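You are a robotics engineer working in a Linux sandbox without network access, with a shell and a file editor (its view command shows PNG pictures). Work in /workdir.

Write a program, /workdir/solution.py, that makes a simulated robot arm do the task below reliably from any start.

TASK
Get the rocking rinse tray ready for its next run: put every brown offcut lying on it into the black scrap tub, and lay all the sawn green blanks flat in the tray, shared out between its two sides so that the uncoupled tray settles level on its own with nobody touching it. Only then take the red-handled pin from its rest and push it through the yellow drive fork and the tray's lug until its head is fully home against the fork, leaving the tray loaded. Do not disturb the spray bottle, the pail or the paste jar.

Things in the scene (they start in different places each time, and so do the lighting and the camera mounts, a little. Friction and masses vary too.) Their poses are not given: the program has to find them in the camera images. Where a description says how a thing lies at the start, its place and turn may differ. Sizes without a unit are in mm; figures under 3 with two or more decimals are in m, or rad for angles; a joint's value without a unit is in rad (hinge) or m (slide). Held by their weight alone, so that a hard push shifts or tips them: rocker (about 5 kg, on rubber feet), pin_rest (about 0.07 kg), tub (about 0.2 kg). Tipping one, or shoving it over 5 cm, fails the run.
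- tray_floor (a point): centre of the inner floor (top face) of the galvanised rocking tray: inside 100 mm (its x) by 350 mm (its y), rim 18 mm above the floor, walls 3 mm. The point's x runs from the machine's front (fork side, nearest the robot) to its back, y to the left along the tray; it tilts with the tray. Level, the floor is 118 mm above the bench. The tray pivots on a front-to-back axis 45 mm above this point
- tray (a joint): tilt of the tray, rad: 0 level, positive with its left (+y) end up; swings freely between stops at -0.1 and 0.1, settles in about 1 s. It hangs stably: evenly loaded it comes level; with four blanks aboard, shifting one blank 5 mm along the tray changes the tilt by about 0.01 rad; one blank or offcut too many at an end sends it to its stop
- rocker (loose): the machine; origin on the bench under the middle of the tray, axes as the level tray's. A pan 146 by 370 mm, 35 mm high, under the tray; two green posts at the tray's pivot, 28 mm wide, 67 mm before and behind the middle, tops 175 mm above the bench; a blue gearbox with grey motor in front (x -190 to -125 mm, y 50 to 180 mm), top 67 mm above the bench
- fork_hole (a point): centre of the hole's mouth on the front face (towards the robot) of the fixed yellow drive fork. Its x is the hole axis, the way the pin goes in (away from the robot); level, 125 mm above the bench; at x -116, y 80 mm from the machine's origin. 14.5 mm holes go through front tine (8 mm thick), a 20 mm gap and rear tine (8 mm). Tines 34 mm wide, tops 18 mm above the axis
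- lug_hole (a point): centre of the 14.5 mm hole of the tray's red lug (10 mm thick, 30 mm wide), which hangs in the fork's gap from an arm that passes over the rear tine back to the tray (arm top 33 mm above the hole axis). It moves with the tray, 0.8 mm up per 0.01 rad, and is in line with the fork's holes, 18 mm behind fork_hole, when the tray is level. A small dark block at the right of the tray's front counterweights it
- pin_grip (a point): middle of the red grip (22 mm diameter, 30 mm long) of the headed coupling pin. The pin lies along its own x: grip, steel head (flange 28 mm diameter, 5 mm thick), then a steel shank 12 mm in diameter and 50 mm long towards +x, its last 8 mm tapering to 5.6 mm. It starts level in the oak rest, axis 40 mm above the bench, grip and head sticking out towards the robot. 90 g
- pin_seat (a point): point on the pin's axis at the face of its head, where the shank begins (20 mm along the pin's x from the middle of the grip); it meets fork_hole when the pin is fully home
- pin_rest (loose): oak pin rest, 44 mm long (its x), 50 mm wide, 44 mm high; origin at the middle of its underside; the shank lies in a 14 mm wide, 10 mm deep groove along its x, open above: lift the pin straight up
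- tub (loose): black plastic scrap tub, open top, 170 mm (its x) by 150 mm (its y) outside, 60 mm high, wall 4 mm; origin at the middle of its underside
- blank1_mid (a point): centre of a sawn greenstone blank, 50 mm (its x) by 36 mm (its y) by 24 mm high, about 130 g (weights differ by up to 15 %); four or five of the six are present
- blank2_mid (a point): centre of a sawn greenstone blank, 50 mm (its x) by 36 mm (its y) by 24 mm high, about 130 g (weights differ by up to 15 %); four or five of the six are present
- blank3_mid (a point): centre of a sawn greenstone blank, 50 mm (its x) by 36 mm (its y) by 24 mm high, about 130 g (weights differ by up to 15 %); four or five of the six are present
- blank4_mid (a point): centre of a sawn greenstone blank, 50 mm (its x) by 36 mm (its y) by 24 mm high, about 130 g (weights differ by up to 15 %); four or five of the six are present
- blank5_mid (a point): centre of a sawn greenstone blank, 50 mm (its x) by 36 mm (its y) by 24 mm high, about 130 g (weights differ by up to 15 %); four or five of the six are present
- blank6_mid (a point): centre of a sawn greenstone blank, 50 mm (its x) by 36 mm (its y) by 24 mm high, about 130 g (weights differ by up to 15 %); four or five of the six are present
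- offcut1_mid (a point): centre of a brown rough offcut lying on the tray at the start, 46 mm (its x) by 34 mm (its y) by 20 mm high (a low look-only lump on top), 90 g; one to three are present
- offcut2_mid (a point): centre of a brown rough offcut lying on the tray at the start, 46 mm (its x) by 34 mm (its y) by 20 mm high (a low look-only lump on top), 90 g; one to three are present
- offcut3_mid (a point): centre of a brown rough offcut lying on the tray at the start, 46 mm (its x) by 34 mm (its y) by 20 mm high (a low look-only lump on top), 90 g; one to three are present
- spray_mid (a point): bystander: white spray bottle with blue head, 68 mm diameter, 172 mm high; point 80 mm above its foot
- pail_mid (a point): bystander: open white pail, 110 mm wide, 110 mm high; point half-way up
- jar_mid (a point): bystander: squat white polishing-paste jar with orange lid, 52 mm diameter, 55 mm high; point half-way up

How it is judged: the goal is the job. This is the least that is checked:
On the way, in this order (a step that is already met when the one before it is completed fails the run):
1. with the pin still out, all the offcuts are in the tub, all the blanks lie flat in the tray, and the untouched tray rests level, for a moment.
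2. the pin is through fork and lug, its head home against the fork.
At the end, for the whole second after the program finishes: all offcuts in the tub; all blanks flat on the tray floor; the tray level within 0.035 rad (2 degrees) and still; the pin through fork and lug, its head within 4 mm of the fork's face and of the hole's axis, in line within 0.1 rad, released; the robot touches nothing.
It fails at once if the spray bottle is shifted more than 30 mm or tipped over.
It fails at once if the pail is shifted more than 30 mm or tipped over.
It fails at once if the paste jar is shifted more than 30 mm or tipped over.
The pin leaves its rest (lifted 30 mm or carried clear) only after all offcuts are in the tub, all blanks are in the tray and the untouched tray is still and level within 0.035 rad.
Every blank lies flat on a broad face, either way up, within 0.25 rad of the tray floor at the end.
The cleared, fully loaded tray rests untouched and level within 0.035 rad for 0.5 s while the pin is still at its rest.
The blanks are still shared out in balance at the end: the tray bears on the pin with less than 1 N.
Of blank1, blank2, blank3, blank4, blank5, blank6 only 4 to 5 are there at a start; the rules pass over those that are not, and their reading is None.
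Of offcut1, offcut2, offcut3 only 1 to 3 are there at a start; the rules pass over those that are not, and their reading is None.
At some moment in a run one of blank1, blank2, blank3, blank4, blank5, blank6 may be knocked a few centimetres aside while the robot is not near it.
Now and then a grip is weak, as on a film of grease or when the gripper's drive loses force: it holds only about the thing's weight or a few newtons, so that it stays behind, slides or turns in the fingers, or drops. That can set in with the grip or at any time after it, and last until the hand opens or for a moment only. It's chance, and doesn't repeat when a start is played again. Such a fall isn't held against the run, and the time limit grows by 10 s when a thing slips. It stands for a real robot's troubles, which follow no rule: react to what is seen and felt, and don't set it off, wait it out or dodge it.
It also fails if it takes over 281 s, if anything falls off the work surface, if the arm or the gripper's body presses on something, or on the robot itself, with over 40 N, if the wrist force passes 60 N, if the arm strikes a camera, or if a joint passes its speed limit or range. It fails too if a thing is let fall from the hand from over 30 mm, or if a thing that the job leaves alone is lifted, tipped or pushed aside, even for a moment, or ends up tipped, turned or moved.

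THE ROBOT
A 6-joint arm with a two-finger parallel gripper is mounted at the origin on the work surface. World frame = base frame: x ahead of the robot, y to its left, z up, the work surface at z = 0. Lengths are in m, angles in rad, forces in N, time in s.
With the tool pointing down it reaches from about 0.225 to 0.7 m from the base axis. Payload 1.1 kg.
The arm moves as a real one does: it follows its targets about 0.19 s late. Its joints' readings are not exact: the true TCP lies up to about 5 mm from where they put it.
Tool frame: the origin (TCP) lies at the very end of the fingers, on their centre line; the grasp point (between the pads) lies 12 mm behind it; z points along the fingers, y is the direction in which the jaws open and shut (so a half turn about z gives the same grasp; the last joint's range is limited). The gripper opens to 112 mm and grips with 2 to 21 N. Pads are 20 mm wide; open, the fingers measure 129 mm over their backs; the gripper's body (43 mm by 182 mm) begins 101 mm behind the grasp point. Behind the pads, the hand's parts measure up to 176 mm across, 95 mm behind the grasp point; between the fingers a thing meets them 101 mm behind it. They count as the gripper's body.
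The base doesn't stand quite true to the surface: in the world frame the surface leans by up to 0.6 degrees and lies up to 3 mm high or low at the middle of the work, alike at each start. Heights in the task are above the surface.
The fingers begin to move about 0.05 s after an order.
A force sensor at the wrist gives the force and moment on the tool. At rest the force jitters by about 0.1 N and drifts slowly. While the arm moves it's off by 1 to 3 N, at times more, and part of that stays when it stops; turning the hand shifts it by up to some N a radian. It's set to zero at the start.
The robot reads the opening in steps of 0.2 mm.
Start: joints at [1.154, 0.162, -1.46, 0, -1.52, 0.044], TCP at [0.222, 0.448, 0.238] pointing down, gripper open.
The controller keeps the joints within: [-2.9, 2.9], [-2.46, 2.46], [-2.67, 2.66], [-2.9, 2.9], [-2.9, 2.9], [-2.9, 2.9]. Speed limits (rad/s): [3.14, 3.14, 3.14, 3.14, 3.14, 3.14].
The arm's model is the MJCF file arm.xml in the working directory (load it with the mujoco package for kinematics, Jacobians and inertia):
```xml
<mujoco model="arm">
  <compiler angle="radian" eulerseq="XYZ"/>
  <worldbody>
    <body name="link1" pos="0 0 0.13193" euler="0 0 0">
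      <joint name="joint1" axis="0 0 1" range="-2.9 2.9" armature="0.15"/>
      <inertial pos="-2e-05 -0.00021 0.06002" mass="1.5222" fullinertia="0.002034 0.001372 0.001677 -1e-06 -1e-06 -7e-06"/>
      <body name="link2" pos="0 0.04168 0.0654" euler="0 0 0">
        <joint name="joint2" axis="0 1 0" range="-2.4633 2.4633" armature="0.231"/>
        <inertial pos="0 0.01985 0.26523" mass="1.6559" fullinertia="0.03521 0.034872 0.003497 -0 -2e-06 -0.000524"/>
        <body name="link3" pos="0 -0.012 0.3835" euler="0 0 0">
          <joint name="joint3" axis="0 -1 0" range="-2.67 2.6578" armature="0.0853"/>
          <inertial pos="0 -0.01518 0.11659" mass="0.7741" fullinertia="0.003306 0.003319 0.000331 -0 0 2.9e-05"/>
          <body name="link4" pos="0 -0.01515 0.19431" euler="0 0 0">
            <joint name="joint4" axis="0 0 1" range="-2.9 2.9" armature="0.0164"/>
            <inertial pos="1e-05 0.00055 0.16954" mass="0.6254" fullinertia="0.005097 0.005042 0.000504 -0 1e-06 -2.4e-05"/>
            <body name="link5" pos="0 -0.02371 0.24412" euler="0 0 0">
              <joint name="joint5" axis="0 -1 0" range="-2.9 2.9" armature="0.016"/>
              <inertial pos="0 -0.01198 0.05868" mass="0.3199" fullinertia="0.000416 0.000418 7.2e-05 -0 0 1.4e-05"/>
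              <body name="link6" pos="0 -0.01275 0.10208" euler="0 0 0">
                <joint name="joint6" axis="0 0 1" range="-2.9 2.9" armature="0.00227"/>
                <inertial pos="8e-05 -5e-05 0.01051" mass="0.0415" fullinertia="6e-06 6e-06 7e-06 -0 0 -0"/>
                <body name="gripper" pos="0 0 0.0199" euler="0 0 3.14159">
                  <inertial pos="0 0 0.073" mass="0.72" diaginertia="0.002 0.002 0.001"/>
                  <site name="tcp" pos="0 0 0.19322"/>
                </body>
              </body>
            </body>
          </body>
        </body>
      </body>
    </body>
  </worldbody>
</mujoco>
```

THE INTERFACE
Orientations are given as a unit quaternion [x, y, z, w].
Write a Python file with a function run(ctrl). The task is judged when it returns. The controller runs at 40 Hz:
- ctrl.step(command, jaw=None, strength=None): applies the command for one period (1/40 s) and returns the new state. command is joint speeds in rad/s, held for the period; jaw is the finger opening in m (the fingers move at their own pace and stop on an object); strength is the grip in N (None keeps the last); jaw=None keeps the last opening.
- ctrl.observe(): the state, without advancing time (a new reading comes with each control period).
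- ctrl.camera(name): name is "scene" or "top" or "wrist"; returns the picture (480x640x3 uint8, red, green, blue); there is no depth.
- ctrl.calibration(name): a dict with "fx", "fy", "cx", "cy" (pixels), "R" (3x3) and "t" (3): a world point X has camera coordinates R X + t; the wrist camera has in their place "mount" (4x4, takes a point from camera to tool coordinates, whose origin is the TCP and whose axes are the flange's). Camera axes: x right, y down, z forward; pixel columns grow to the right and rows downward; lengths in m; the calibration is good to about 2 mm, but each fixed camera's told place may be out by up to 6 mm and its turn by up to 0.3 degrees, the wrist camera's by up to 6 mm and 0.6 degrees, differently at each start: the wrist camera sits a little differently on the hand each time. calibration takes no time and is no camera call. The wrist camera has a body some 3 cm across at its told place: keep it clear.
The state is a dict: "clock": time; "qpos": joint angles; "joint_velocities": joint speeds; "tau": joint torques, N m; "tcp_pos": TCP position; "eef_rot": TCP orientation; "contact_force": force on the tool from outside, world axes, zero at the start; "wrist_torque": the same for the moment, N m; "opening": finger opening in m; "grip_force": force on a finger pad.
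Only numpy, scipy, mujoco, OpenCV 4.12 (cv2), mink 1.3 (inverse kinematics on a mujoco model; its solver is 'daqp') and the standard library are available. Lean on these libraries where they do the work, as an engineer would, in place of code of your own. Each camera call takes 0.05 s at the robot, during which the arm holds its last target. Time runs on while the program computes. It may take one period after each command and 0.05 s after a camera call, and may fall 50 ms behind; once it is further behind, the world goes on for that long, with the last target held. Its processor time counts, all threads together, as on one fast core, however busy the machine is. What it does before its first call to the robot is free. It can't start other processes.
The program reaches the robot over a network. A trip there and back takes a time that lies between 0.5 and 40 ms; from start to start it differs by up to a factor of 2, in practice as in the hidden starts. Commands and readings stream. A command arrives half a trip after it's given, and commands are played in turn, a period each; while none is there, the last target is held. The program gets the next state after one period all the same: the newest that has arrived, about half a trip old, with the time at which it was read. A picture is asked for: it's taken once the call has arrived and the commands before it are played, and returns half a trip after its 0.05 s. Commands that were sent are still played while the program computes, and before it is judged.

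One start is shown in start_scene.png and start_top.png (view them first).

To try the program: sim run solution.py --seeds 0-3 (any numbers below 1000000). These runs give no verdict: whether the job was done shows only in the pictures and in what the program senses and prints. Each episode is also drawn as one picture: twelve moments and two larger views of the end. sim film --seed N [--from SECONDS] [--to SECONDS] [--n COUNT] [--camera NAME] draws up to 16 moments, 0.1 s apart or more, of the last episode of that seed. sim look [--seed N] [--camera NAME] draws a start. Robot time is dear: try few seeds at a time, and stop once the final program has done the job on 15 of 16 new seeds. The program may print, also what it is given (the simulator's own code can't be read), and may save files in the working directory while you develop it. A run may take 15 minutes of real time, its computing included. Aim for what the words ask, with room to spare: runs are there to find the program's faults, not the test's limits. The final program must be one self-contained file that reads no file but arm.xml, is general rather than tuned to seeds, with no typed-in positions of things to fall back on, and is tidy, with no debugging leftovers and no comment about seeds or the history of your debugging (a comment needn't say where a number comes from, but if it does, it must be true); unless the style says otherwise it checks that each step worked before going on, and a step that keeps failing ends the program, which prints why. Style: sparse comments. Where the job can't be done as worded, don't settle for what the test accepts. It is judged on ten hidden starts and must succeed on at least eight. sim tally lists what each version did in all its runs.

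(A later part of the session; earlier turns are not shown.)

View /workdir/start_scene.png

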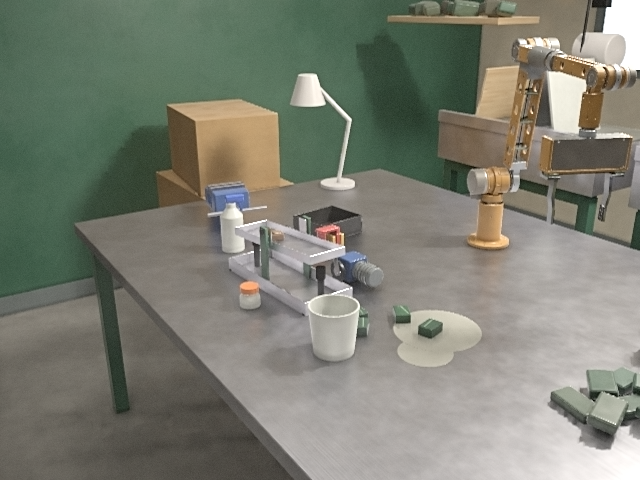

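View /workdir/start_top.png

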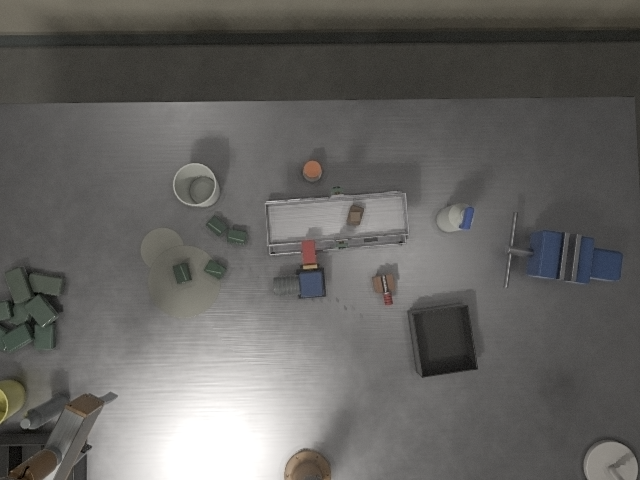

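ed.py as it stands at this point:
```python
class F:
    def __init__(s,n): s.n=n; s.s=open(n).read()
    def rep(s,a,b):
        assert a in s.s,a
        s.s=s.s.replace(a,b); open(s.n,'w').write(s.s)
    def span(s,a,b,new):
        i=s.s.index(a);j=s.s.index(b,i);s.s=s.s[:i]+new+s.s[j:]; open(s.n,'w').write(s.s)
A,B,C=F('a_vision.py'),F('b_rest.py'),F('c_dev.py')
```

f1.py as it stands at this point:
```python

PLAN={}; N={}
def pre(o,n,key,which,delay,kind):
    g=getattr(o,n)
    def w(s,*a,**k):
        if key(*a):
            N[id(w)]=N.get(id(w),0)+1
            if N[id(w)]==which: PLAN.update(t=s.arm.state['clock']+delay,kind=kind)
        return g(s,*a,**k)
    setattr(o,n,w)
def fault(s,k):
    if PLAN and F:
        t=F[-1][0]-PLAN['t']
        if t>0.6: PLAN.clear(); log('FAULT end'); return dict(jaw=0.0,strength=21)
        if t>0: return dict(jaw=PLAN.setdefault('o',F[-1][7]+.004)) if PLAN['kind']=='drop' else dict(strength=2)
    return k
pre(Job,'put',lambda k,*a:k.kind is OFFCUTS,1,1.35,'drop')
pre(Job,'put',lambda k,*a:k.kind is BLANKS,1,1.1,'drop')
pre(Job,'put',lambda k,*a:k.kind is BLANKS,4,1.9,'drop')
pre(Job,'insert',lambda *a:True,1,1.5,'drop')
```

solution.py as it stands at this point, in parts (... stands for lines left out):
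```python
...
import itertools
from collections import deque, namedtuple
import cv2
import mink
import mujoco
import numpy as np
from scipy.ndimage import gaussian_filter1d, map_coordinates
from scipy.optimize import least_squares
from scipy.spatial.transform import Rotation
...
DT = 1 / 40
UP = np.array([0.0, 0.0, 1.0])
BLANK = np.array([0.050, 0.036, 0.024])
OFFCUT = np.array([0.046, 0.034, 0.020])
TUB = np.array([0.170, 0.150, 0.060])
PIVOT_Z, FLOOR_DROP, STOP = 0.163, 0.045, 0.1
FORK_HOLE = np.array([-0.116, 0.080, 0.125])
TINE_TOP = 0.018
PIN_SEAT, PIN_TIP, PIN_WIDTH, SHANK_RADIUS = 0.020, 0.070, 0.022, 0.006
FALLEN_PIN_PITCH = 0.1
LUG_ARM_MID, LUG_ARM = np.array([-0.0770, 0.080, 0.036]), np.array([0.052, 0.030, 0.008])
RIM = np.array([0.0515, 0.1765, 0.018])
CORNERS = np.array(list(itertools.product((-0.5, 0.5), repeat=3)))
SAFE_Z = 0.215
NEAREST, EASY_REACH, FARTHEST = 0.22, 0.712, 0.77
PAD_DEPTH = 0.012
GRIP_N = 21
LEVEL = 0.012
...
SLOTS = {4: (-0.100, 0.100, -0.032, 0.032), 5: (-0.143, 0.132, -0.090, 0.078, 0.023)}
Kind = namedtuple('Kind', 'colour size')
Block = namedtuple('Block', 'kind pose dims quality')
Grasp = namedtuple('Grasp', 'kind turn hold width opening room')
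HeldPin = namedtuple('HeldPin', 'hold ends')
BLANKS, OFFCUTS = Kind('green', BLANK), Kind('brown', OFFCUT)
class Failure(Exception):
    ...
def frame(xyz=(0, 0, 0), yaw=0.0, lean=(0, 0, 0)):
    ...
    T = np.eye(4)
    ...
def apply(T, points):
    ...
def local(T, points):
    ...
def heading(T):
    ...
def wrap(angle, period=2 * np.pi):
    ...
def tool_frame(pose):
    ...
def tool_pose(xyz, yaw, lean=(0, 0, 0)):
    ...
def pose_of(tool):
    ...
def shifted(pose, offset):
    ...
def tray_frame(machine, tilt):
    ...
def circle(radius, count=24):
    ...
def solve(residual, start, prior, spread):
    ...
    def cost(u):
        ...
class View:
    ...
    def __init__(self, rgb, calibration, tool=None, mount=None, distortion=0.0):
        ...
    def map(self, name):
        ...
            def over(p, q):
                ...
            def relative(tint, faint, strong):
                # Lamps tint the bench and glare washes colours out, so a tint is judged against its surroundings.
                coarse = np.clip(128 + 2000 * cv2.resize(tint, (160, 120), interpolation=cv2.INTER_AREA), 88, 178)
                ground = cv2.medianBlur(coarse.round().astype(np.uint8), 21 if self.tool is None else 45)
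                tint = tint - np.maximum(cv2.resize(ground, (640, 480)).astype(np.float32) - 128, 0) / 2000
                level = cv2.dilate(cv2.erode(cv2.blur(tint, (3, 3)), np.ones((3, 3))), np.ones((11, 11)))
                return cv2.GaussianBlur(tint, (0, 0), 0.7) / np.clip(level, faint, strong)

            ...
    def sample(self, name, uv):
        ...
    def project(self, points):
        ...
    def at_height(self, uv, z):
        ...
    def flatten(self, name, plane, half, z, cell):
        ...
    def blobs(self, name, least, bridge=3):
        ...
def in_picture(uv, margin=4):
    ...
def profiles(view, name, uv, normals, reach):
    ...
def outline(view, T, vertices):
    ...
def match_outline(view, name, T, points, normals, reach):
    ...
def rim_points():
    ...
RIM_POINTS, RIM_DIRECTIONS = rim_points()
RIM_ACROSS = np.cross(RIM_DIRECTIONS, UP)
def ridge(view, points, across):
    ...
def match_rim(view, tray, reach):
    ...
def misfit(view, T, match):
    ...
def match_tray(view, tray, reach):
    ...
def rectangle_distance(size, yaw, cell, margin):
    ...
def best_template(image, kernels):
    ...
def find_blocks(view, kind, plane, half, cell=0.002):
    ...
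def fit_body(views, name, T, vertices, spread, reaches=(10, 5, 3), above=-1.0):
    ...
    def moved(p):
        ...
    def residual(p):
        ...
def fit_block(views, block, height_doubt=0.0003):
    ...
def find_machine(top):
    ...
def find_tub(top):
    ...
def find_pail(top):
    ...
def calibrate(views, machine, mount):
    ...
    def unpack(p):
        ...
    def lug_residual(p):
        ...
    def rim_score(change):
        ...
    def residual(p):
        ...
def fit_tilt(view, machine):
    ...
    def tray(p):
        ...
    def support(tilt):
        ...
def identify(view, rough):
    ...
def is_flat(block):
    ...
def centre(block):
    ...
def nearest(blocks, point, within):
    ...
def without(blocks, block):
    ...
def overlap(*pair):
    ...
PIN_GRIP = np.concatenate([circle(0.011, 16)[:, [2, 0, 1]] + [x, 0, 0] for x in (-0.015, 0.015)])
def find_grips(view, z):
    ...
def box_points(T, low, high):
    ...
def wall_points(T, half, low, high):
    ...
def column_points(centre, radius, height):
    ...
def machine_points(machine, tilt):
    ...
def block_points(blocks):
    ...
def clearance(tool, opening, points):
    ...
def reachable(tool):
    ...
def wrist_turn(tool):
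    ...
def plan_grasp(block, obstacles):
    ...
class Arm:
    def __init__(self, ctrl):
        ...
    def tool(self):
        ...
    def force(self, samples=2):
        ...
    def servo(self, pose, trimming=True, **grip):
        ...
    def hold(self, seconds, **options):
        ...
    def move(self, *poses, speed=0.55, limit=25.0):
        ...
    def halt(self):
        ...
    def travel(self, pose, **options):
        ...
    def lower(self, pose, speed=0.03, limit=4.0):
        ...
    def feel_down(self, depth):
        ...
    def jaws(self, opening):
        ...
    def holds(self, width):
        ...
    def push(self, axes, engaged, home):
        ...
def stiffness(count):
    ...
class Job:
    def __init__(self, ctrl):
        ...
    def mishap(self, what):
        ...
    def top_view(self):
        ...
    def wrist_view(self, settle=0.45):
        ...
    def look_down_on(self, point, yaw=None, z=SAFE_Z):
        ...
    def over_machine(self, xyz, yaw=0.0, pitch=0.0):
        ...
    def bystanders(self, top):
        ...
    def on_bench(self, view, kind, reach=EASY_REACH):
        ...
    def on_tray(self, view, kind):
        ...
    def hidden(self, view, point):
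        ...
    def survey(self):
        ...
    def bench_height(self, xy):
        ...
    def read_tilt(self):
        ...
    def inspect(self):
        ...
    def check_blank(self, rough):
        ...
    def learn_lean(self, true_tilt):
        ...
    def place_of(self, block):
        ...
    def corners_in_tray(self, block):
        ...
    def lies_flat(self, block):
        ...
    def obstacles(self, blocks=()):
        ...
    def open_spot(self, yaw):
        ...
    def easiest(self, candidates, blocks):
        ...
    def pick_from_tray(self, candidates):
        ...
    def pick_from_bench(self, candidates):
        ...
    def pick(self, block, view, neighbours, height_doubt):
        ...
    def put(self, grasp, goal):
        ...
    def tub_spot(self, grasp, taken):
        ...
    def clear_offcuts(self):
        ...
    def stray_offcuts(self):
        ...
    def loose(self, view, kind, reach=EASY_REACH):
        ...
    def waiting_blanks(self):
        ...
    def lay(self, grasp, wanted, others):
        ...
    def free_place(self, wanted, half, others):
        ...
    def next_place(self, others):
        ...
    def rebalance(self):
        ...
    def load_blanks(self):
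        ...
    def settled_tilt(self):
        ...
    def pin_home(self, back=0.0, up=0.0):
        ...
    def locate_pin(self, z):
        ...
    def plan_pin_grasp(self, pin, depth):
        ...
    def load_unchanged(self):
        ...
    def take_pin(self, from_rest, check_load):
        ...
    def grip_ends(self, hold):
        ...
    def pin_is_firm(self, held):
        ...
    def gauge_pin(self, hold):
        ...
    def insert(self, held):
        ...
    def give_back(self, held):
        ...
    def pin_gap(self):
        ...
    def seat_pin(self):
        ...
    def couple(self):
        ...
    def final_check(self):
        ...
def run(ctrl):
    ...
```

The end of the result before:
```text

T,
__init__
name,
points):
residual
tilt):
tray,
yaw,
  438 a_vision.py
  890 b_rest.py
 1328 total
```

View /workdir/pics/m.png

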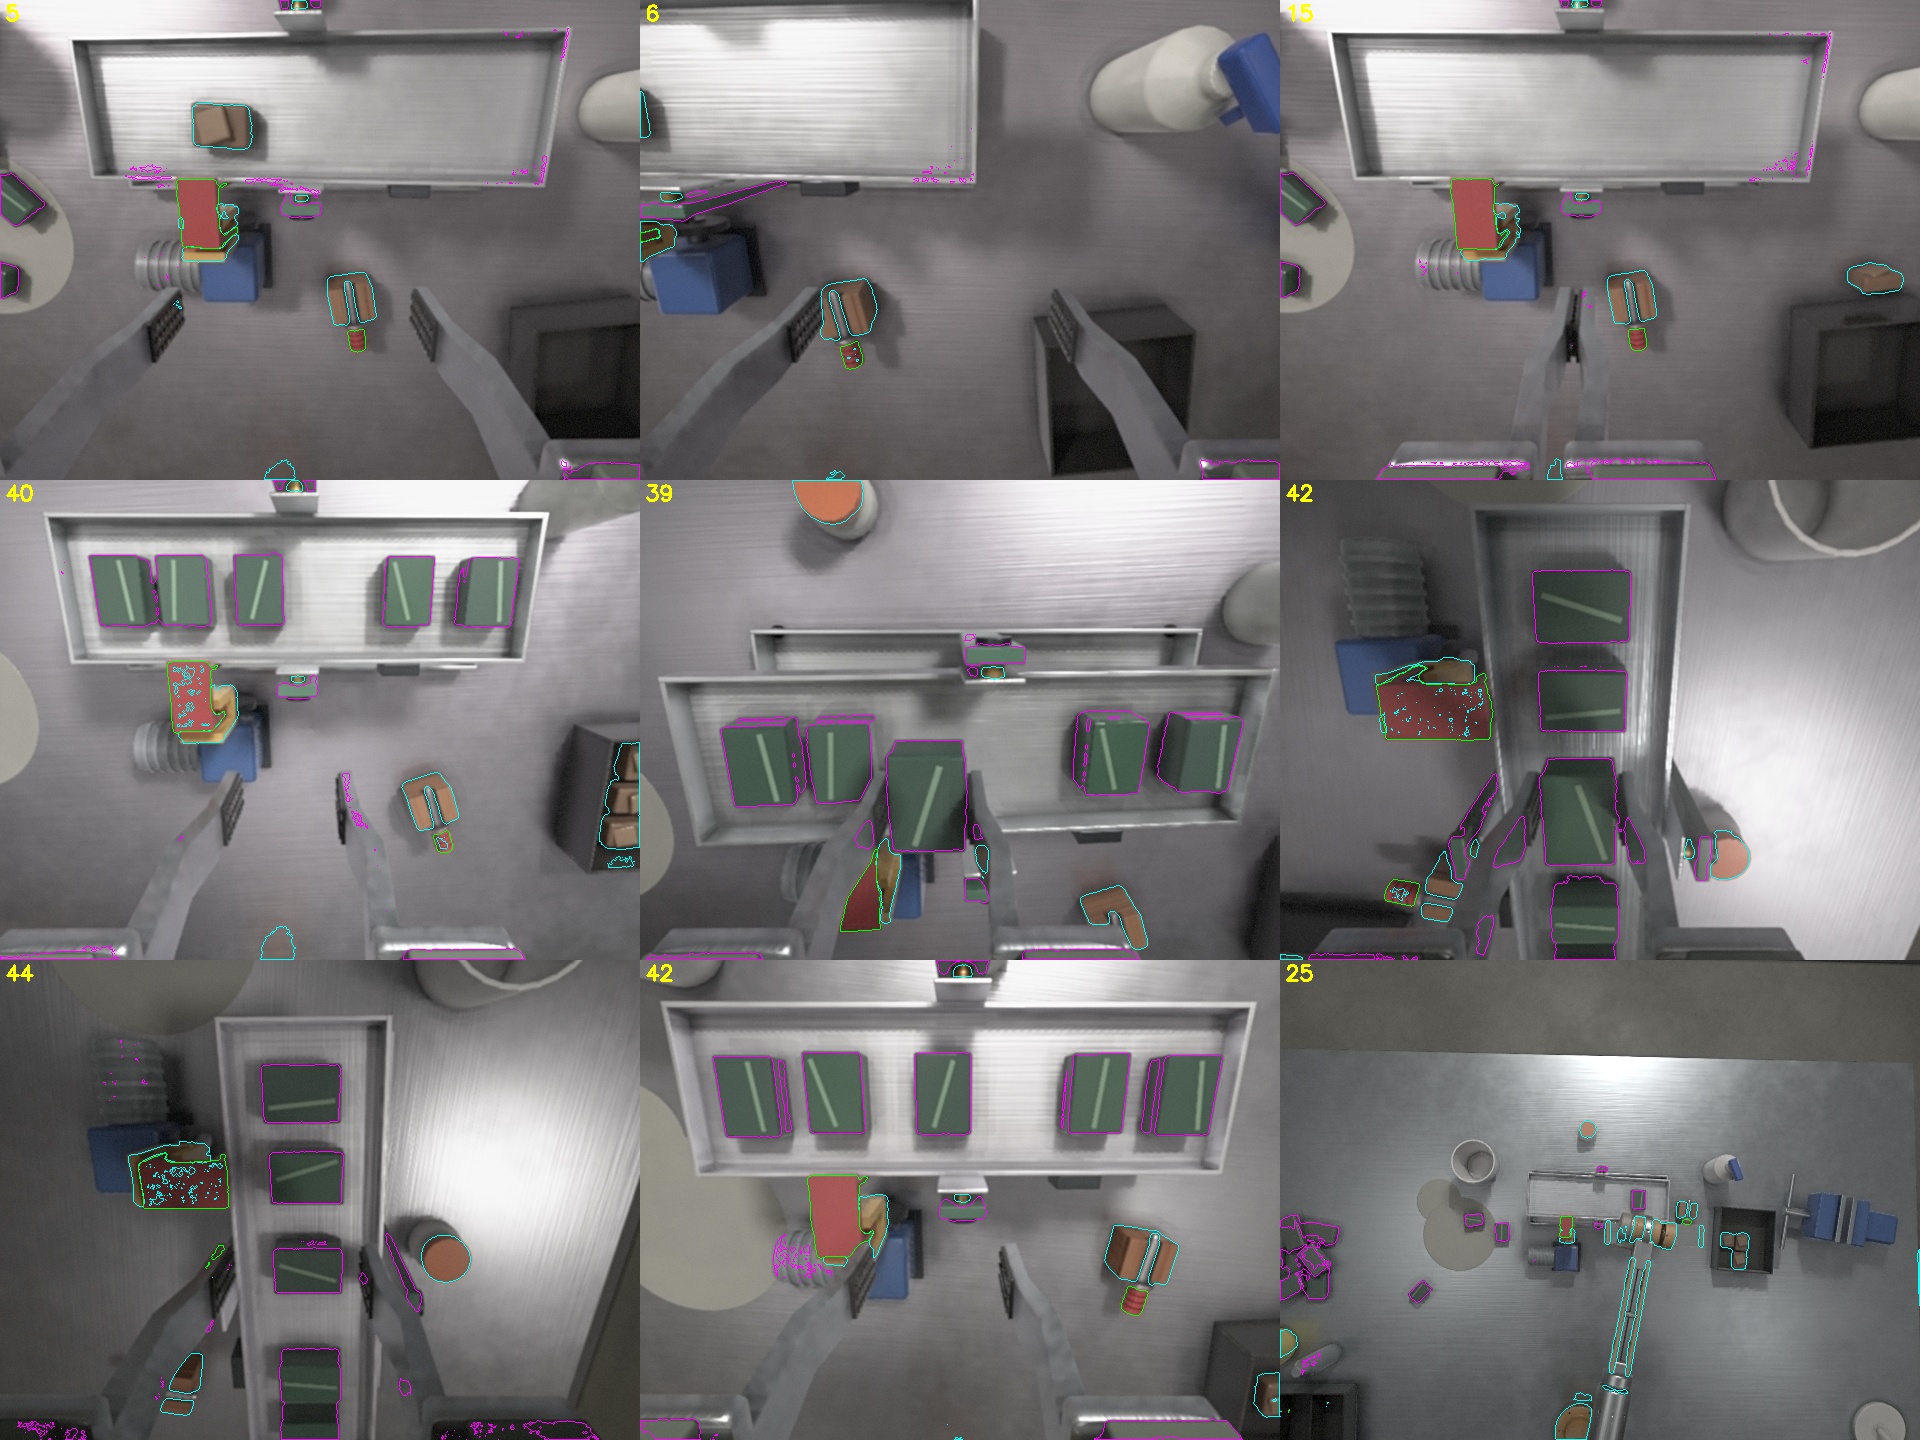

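```bash
cd /workdir; python3 - <<'E'
from ed import *
A.rep("                tint = tint - np.maximum(","                if self.tool is not None:\n                    ground = cv2.dilate(ground, np.ones((15, 15)))\n                tint = tint - np.maximum(")
A.rep("88, 178)","88, 168)")
f=F('f1.py');f.rep("pre(Job,'put',lambda k,*a:k.kind is BLANKS,1,1.1,'drop')\n","");f.rep("4,1.9,'drop'","3,2.3,'drop'");f.rep("1,1.5,'drop'","1,1.0,'weak'")
E
sh mk; cat dev.py f1.py > fault.py; rm d/*.log d/0*.pk d/63303.pk; sim run fault.py --seeds 3,5; sim run dev.py --seeds 6,10,16,32
```

```text
seed 3: ran (106.82 s, 7.61 s of it while the program computed)
  peaks (forces smoothed over 0.04 s; joint_speed as a share of its limit): {'wrist_N': 10.54, 'joint_speed': 0.76}
  printed:
    18 s: a block slipped in the fingers
    29 s: the fingers met something on the way down
    58 s: no block where the top camera showed one
    63 s: no block where the top camera showed one
    67 s: no block where the top camera showed one
    72 s: no block where the top camera showed one
    88 s: no block where the top camera showed one
    93 s: no block where the top camera showed one
    105 s: a block slipped in the fingers
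    Stopped: too many failed tries; the last: a block slipped in the fingers.
    tag 56539
      95.7 inspect -0.0484 roll -0.0028 uneven 0.034 [('g', -0.0, -144.0, 0.93, 24), ('g', -0.0, 131.0, 0.9, 24)]
    []
seed 5: ran (236.52 s, 12.14 s of it while the program computed)
  peaks (forces smoothed over 0.04 s; joint_speed as a share of its limit): {'wrist_N': 8.98, 'joint_speed': 0.81}
  printed:
    17 s: a block slipped in the fingers
    40 s: a block did not come up with the fingers
    48 s: a block slipped in the fingers
    109 s: a block slipped in the fingers
    126 s: no block where the top camera showed one
    165 s: no block where the top camera showed one
    172 s: no block where the top camera showed one
    203 s: the pin slipped in the fingers
    Done: 5 blanks aboard, tilt -0.003 rad, pin home.
    tag 51425
     234.0 inspect -0.0033 roll -0.0019 uneven 0.0154 [('g', -1.0, 79.0, 0.95, 24), ('g', 0.0, 130.0, 0.93, 24), ('g', -0.0, -144.0, 0.93, 24), ('g', 0.0, 10.0, 0.91, 24), ('g', -0.0, -88.0, 0.9, 24)]
    [' 224.3 push gauge [0.003  0.0099]', ' 231.1 push 0.0574 tcp [-0.0195 -0.0004 -0.0055] [-8.6225 -1.1181  0.4219]', ' 232.9 push gap 0.0004']
seed 3 drawn, picture: /workdir/pics/film_15_3.png
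seed 5 drawn, picture: /workdir/pics/film_15_5.png
2 run
seed 6: ran (106.74 s, 7.31 s of it while the program computed)
  peaks (forces smoothed over 0.04 s; joint_speed as a share of its limit): {'wrist_N': 2.8, 'joint_speed': 0.73}
  printed:
    60 s: a block did not come up with the fingers
    64 s: no block where the top camera showed one
    67 s: no block where the top camera showed one
    87 s: no block where the top camera showed one
    90 s: no room to grasp a block
    94 s: no block where the top camera showed one
    98 s: no room to grasp a block
    101 s: no room to grasp a block
    105 s: no room to grasp a block
    Stopped: too many failed tries; the last: no room to grasp a block.
    tag 06335
     102.9 inspect 0.1 roll 0.0001 uneven -0.0077 [('g', -0.0, 132.0, 0.93, 24), ('g', -0.0, -143.0, 0.93, 24), ('g', 0.0, -85.0, 0.93, 24)]
    []
seed 10: ran (133.04 s, 3.28 s of it while the program computed)
  peaks (forces smoothed over 0.04 s; joint_speed as a share of its limit): {'wrist_N': 9.04, 'joint_speed': 0.79}
  printed:
    28 s: a block did not come up with the fingers
    Done: 4 blanks aboard, tilt -0.002 rad, pin home.
    tag 35491
     131.0 inspect -0.002 roll -0.0097 uneven 0.0112 [('g', 0.0, -100.0, 0.93, 24), ('g', 0.0, -31.0, 0.91, 24), ('g', 0.0, 21.0, 0.91, 24), ('g', 0.0, 99.0, 0.91, 24)]
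    [' 120.6 push gauge [-0.0019  0.    ]', ' 128.0 push 0.0571 tcp [-0.0199 -0.0003 -0.0133] [-8.779   0.2331  0.4981]', ' 129.9 push gap 0.0005']
seed 16: ran (155.22 s, 3.96 s of it while the program computed)
  peaks (forces smoothed over 0.04 s; joint_speed as a share of its limit): {'wrist_N': 9.12, 'joint_speed': 0.68}
  printed:
    Done: 4 blanks aboard, tilt -0.003 rad, pin home.
    tag 35851
     153.1 inspect -0.0031 roll -0.0041 uneven -0.019 [('g', 0.0, -98.0, 0.91, 24), ('g', -1.0, -21.0, 0.91, 24), ('g', -1.0, 99.0, 0.91, 24), ('g', -1.0, 41.0, 0.86, 24)]
    [' 143.0 push gauge [-0.003  -0.0017]', ' 150.1 push 0.0565 tcp [-0.0205 -0.0005 -0.0146] [-9.7689  0.3161  0.7613]', ' 151.9 push gap 0.0009']
seed 32: stopped at 41.38 s: the arm or the gripper's body pressed on something with over 40 N (arm upper on table_c0) (41.38 s, 1.14 s of it while the program computed)
  peaks (forces smoothed over 0.04 s; joint_speed as a share of its limit): {'wrist_N': 20.71, 'joint_speed': 0.67}
seed 6 drawn, picture: /workdir/pics/film_19_6.png
seed 10 drawn, picture: /workdir/pics/film_19_10.png
seed 16 drawn, picture: /workdir/pics/film_19_16.png
seed 32 drawn, picture: /workdir/pics/film_19_32.png
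4 run
```

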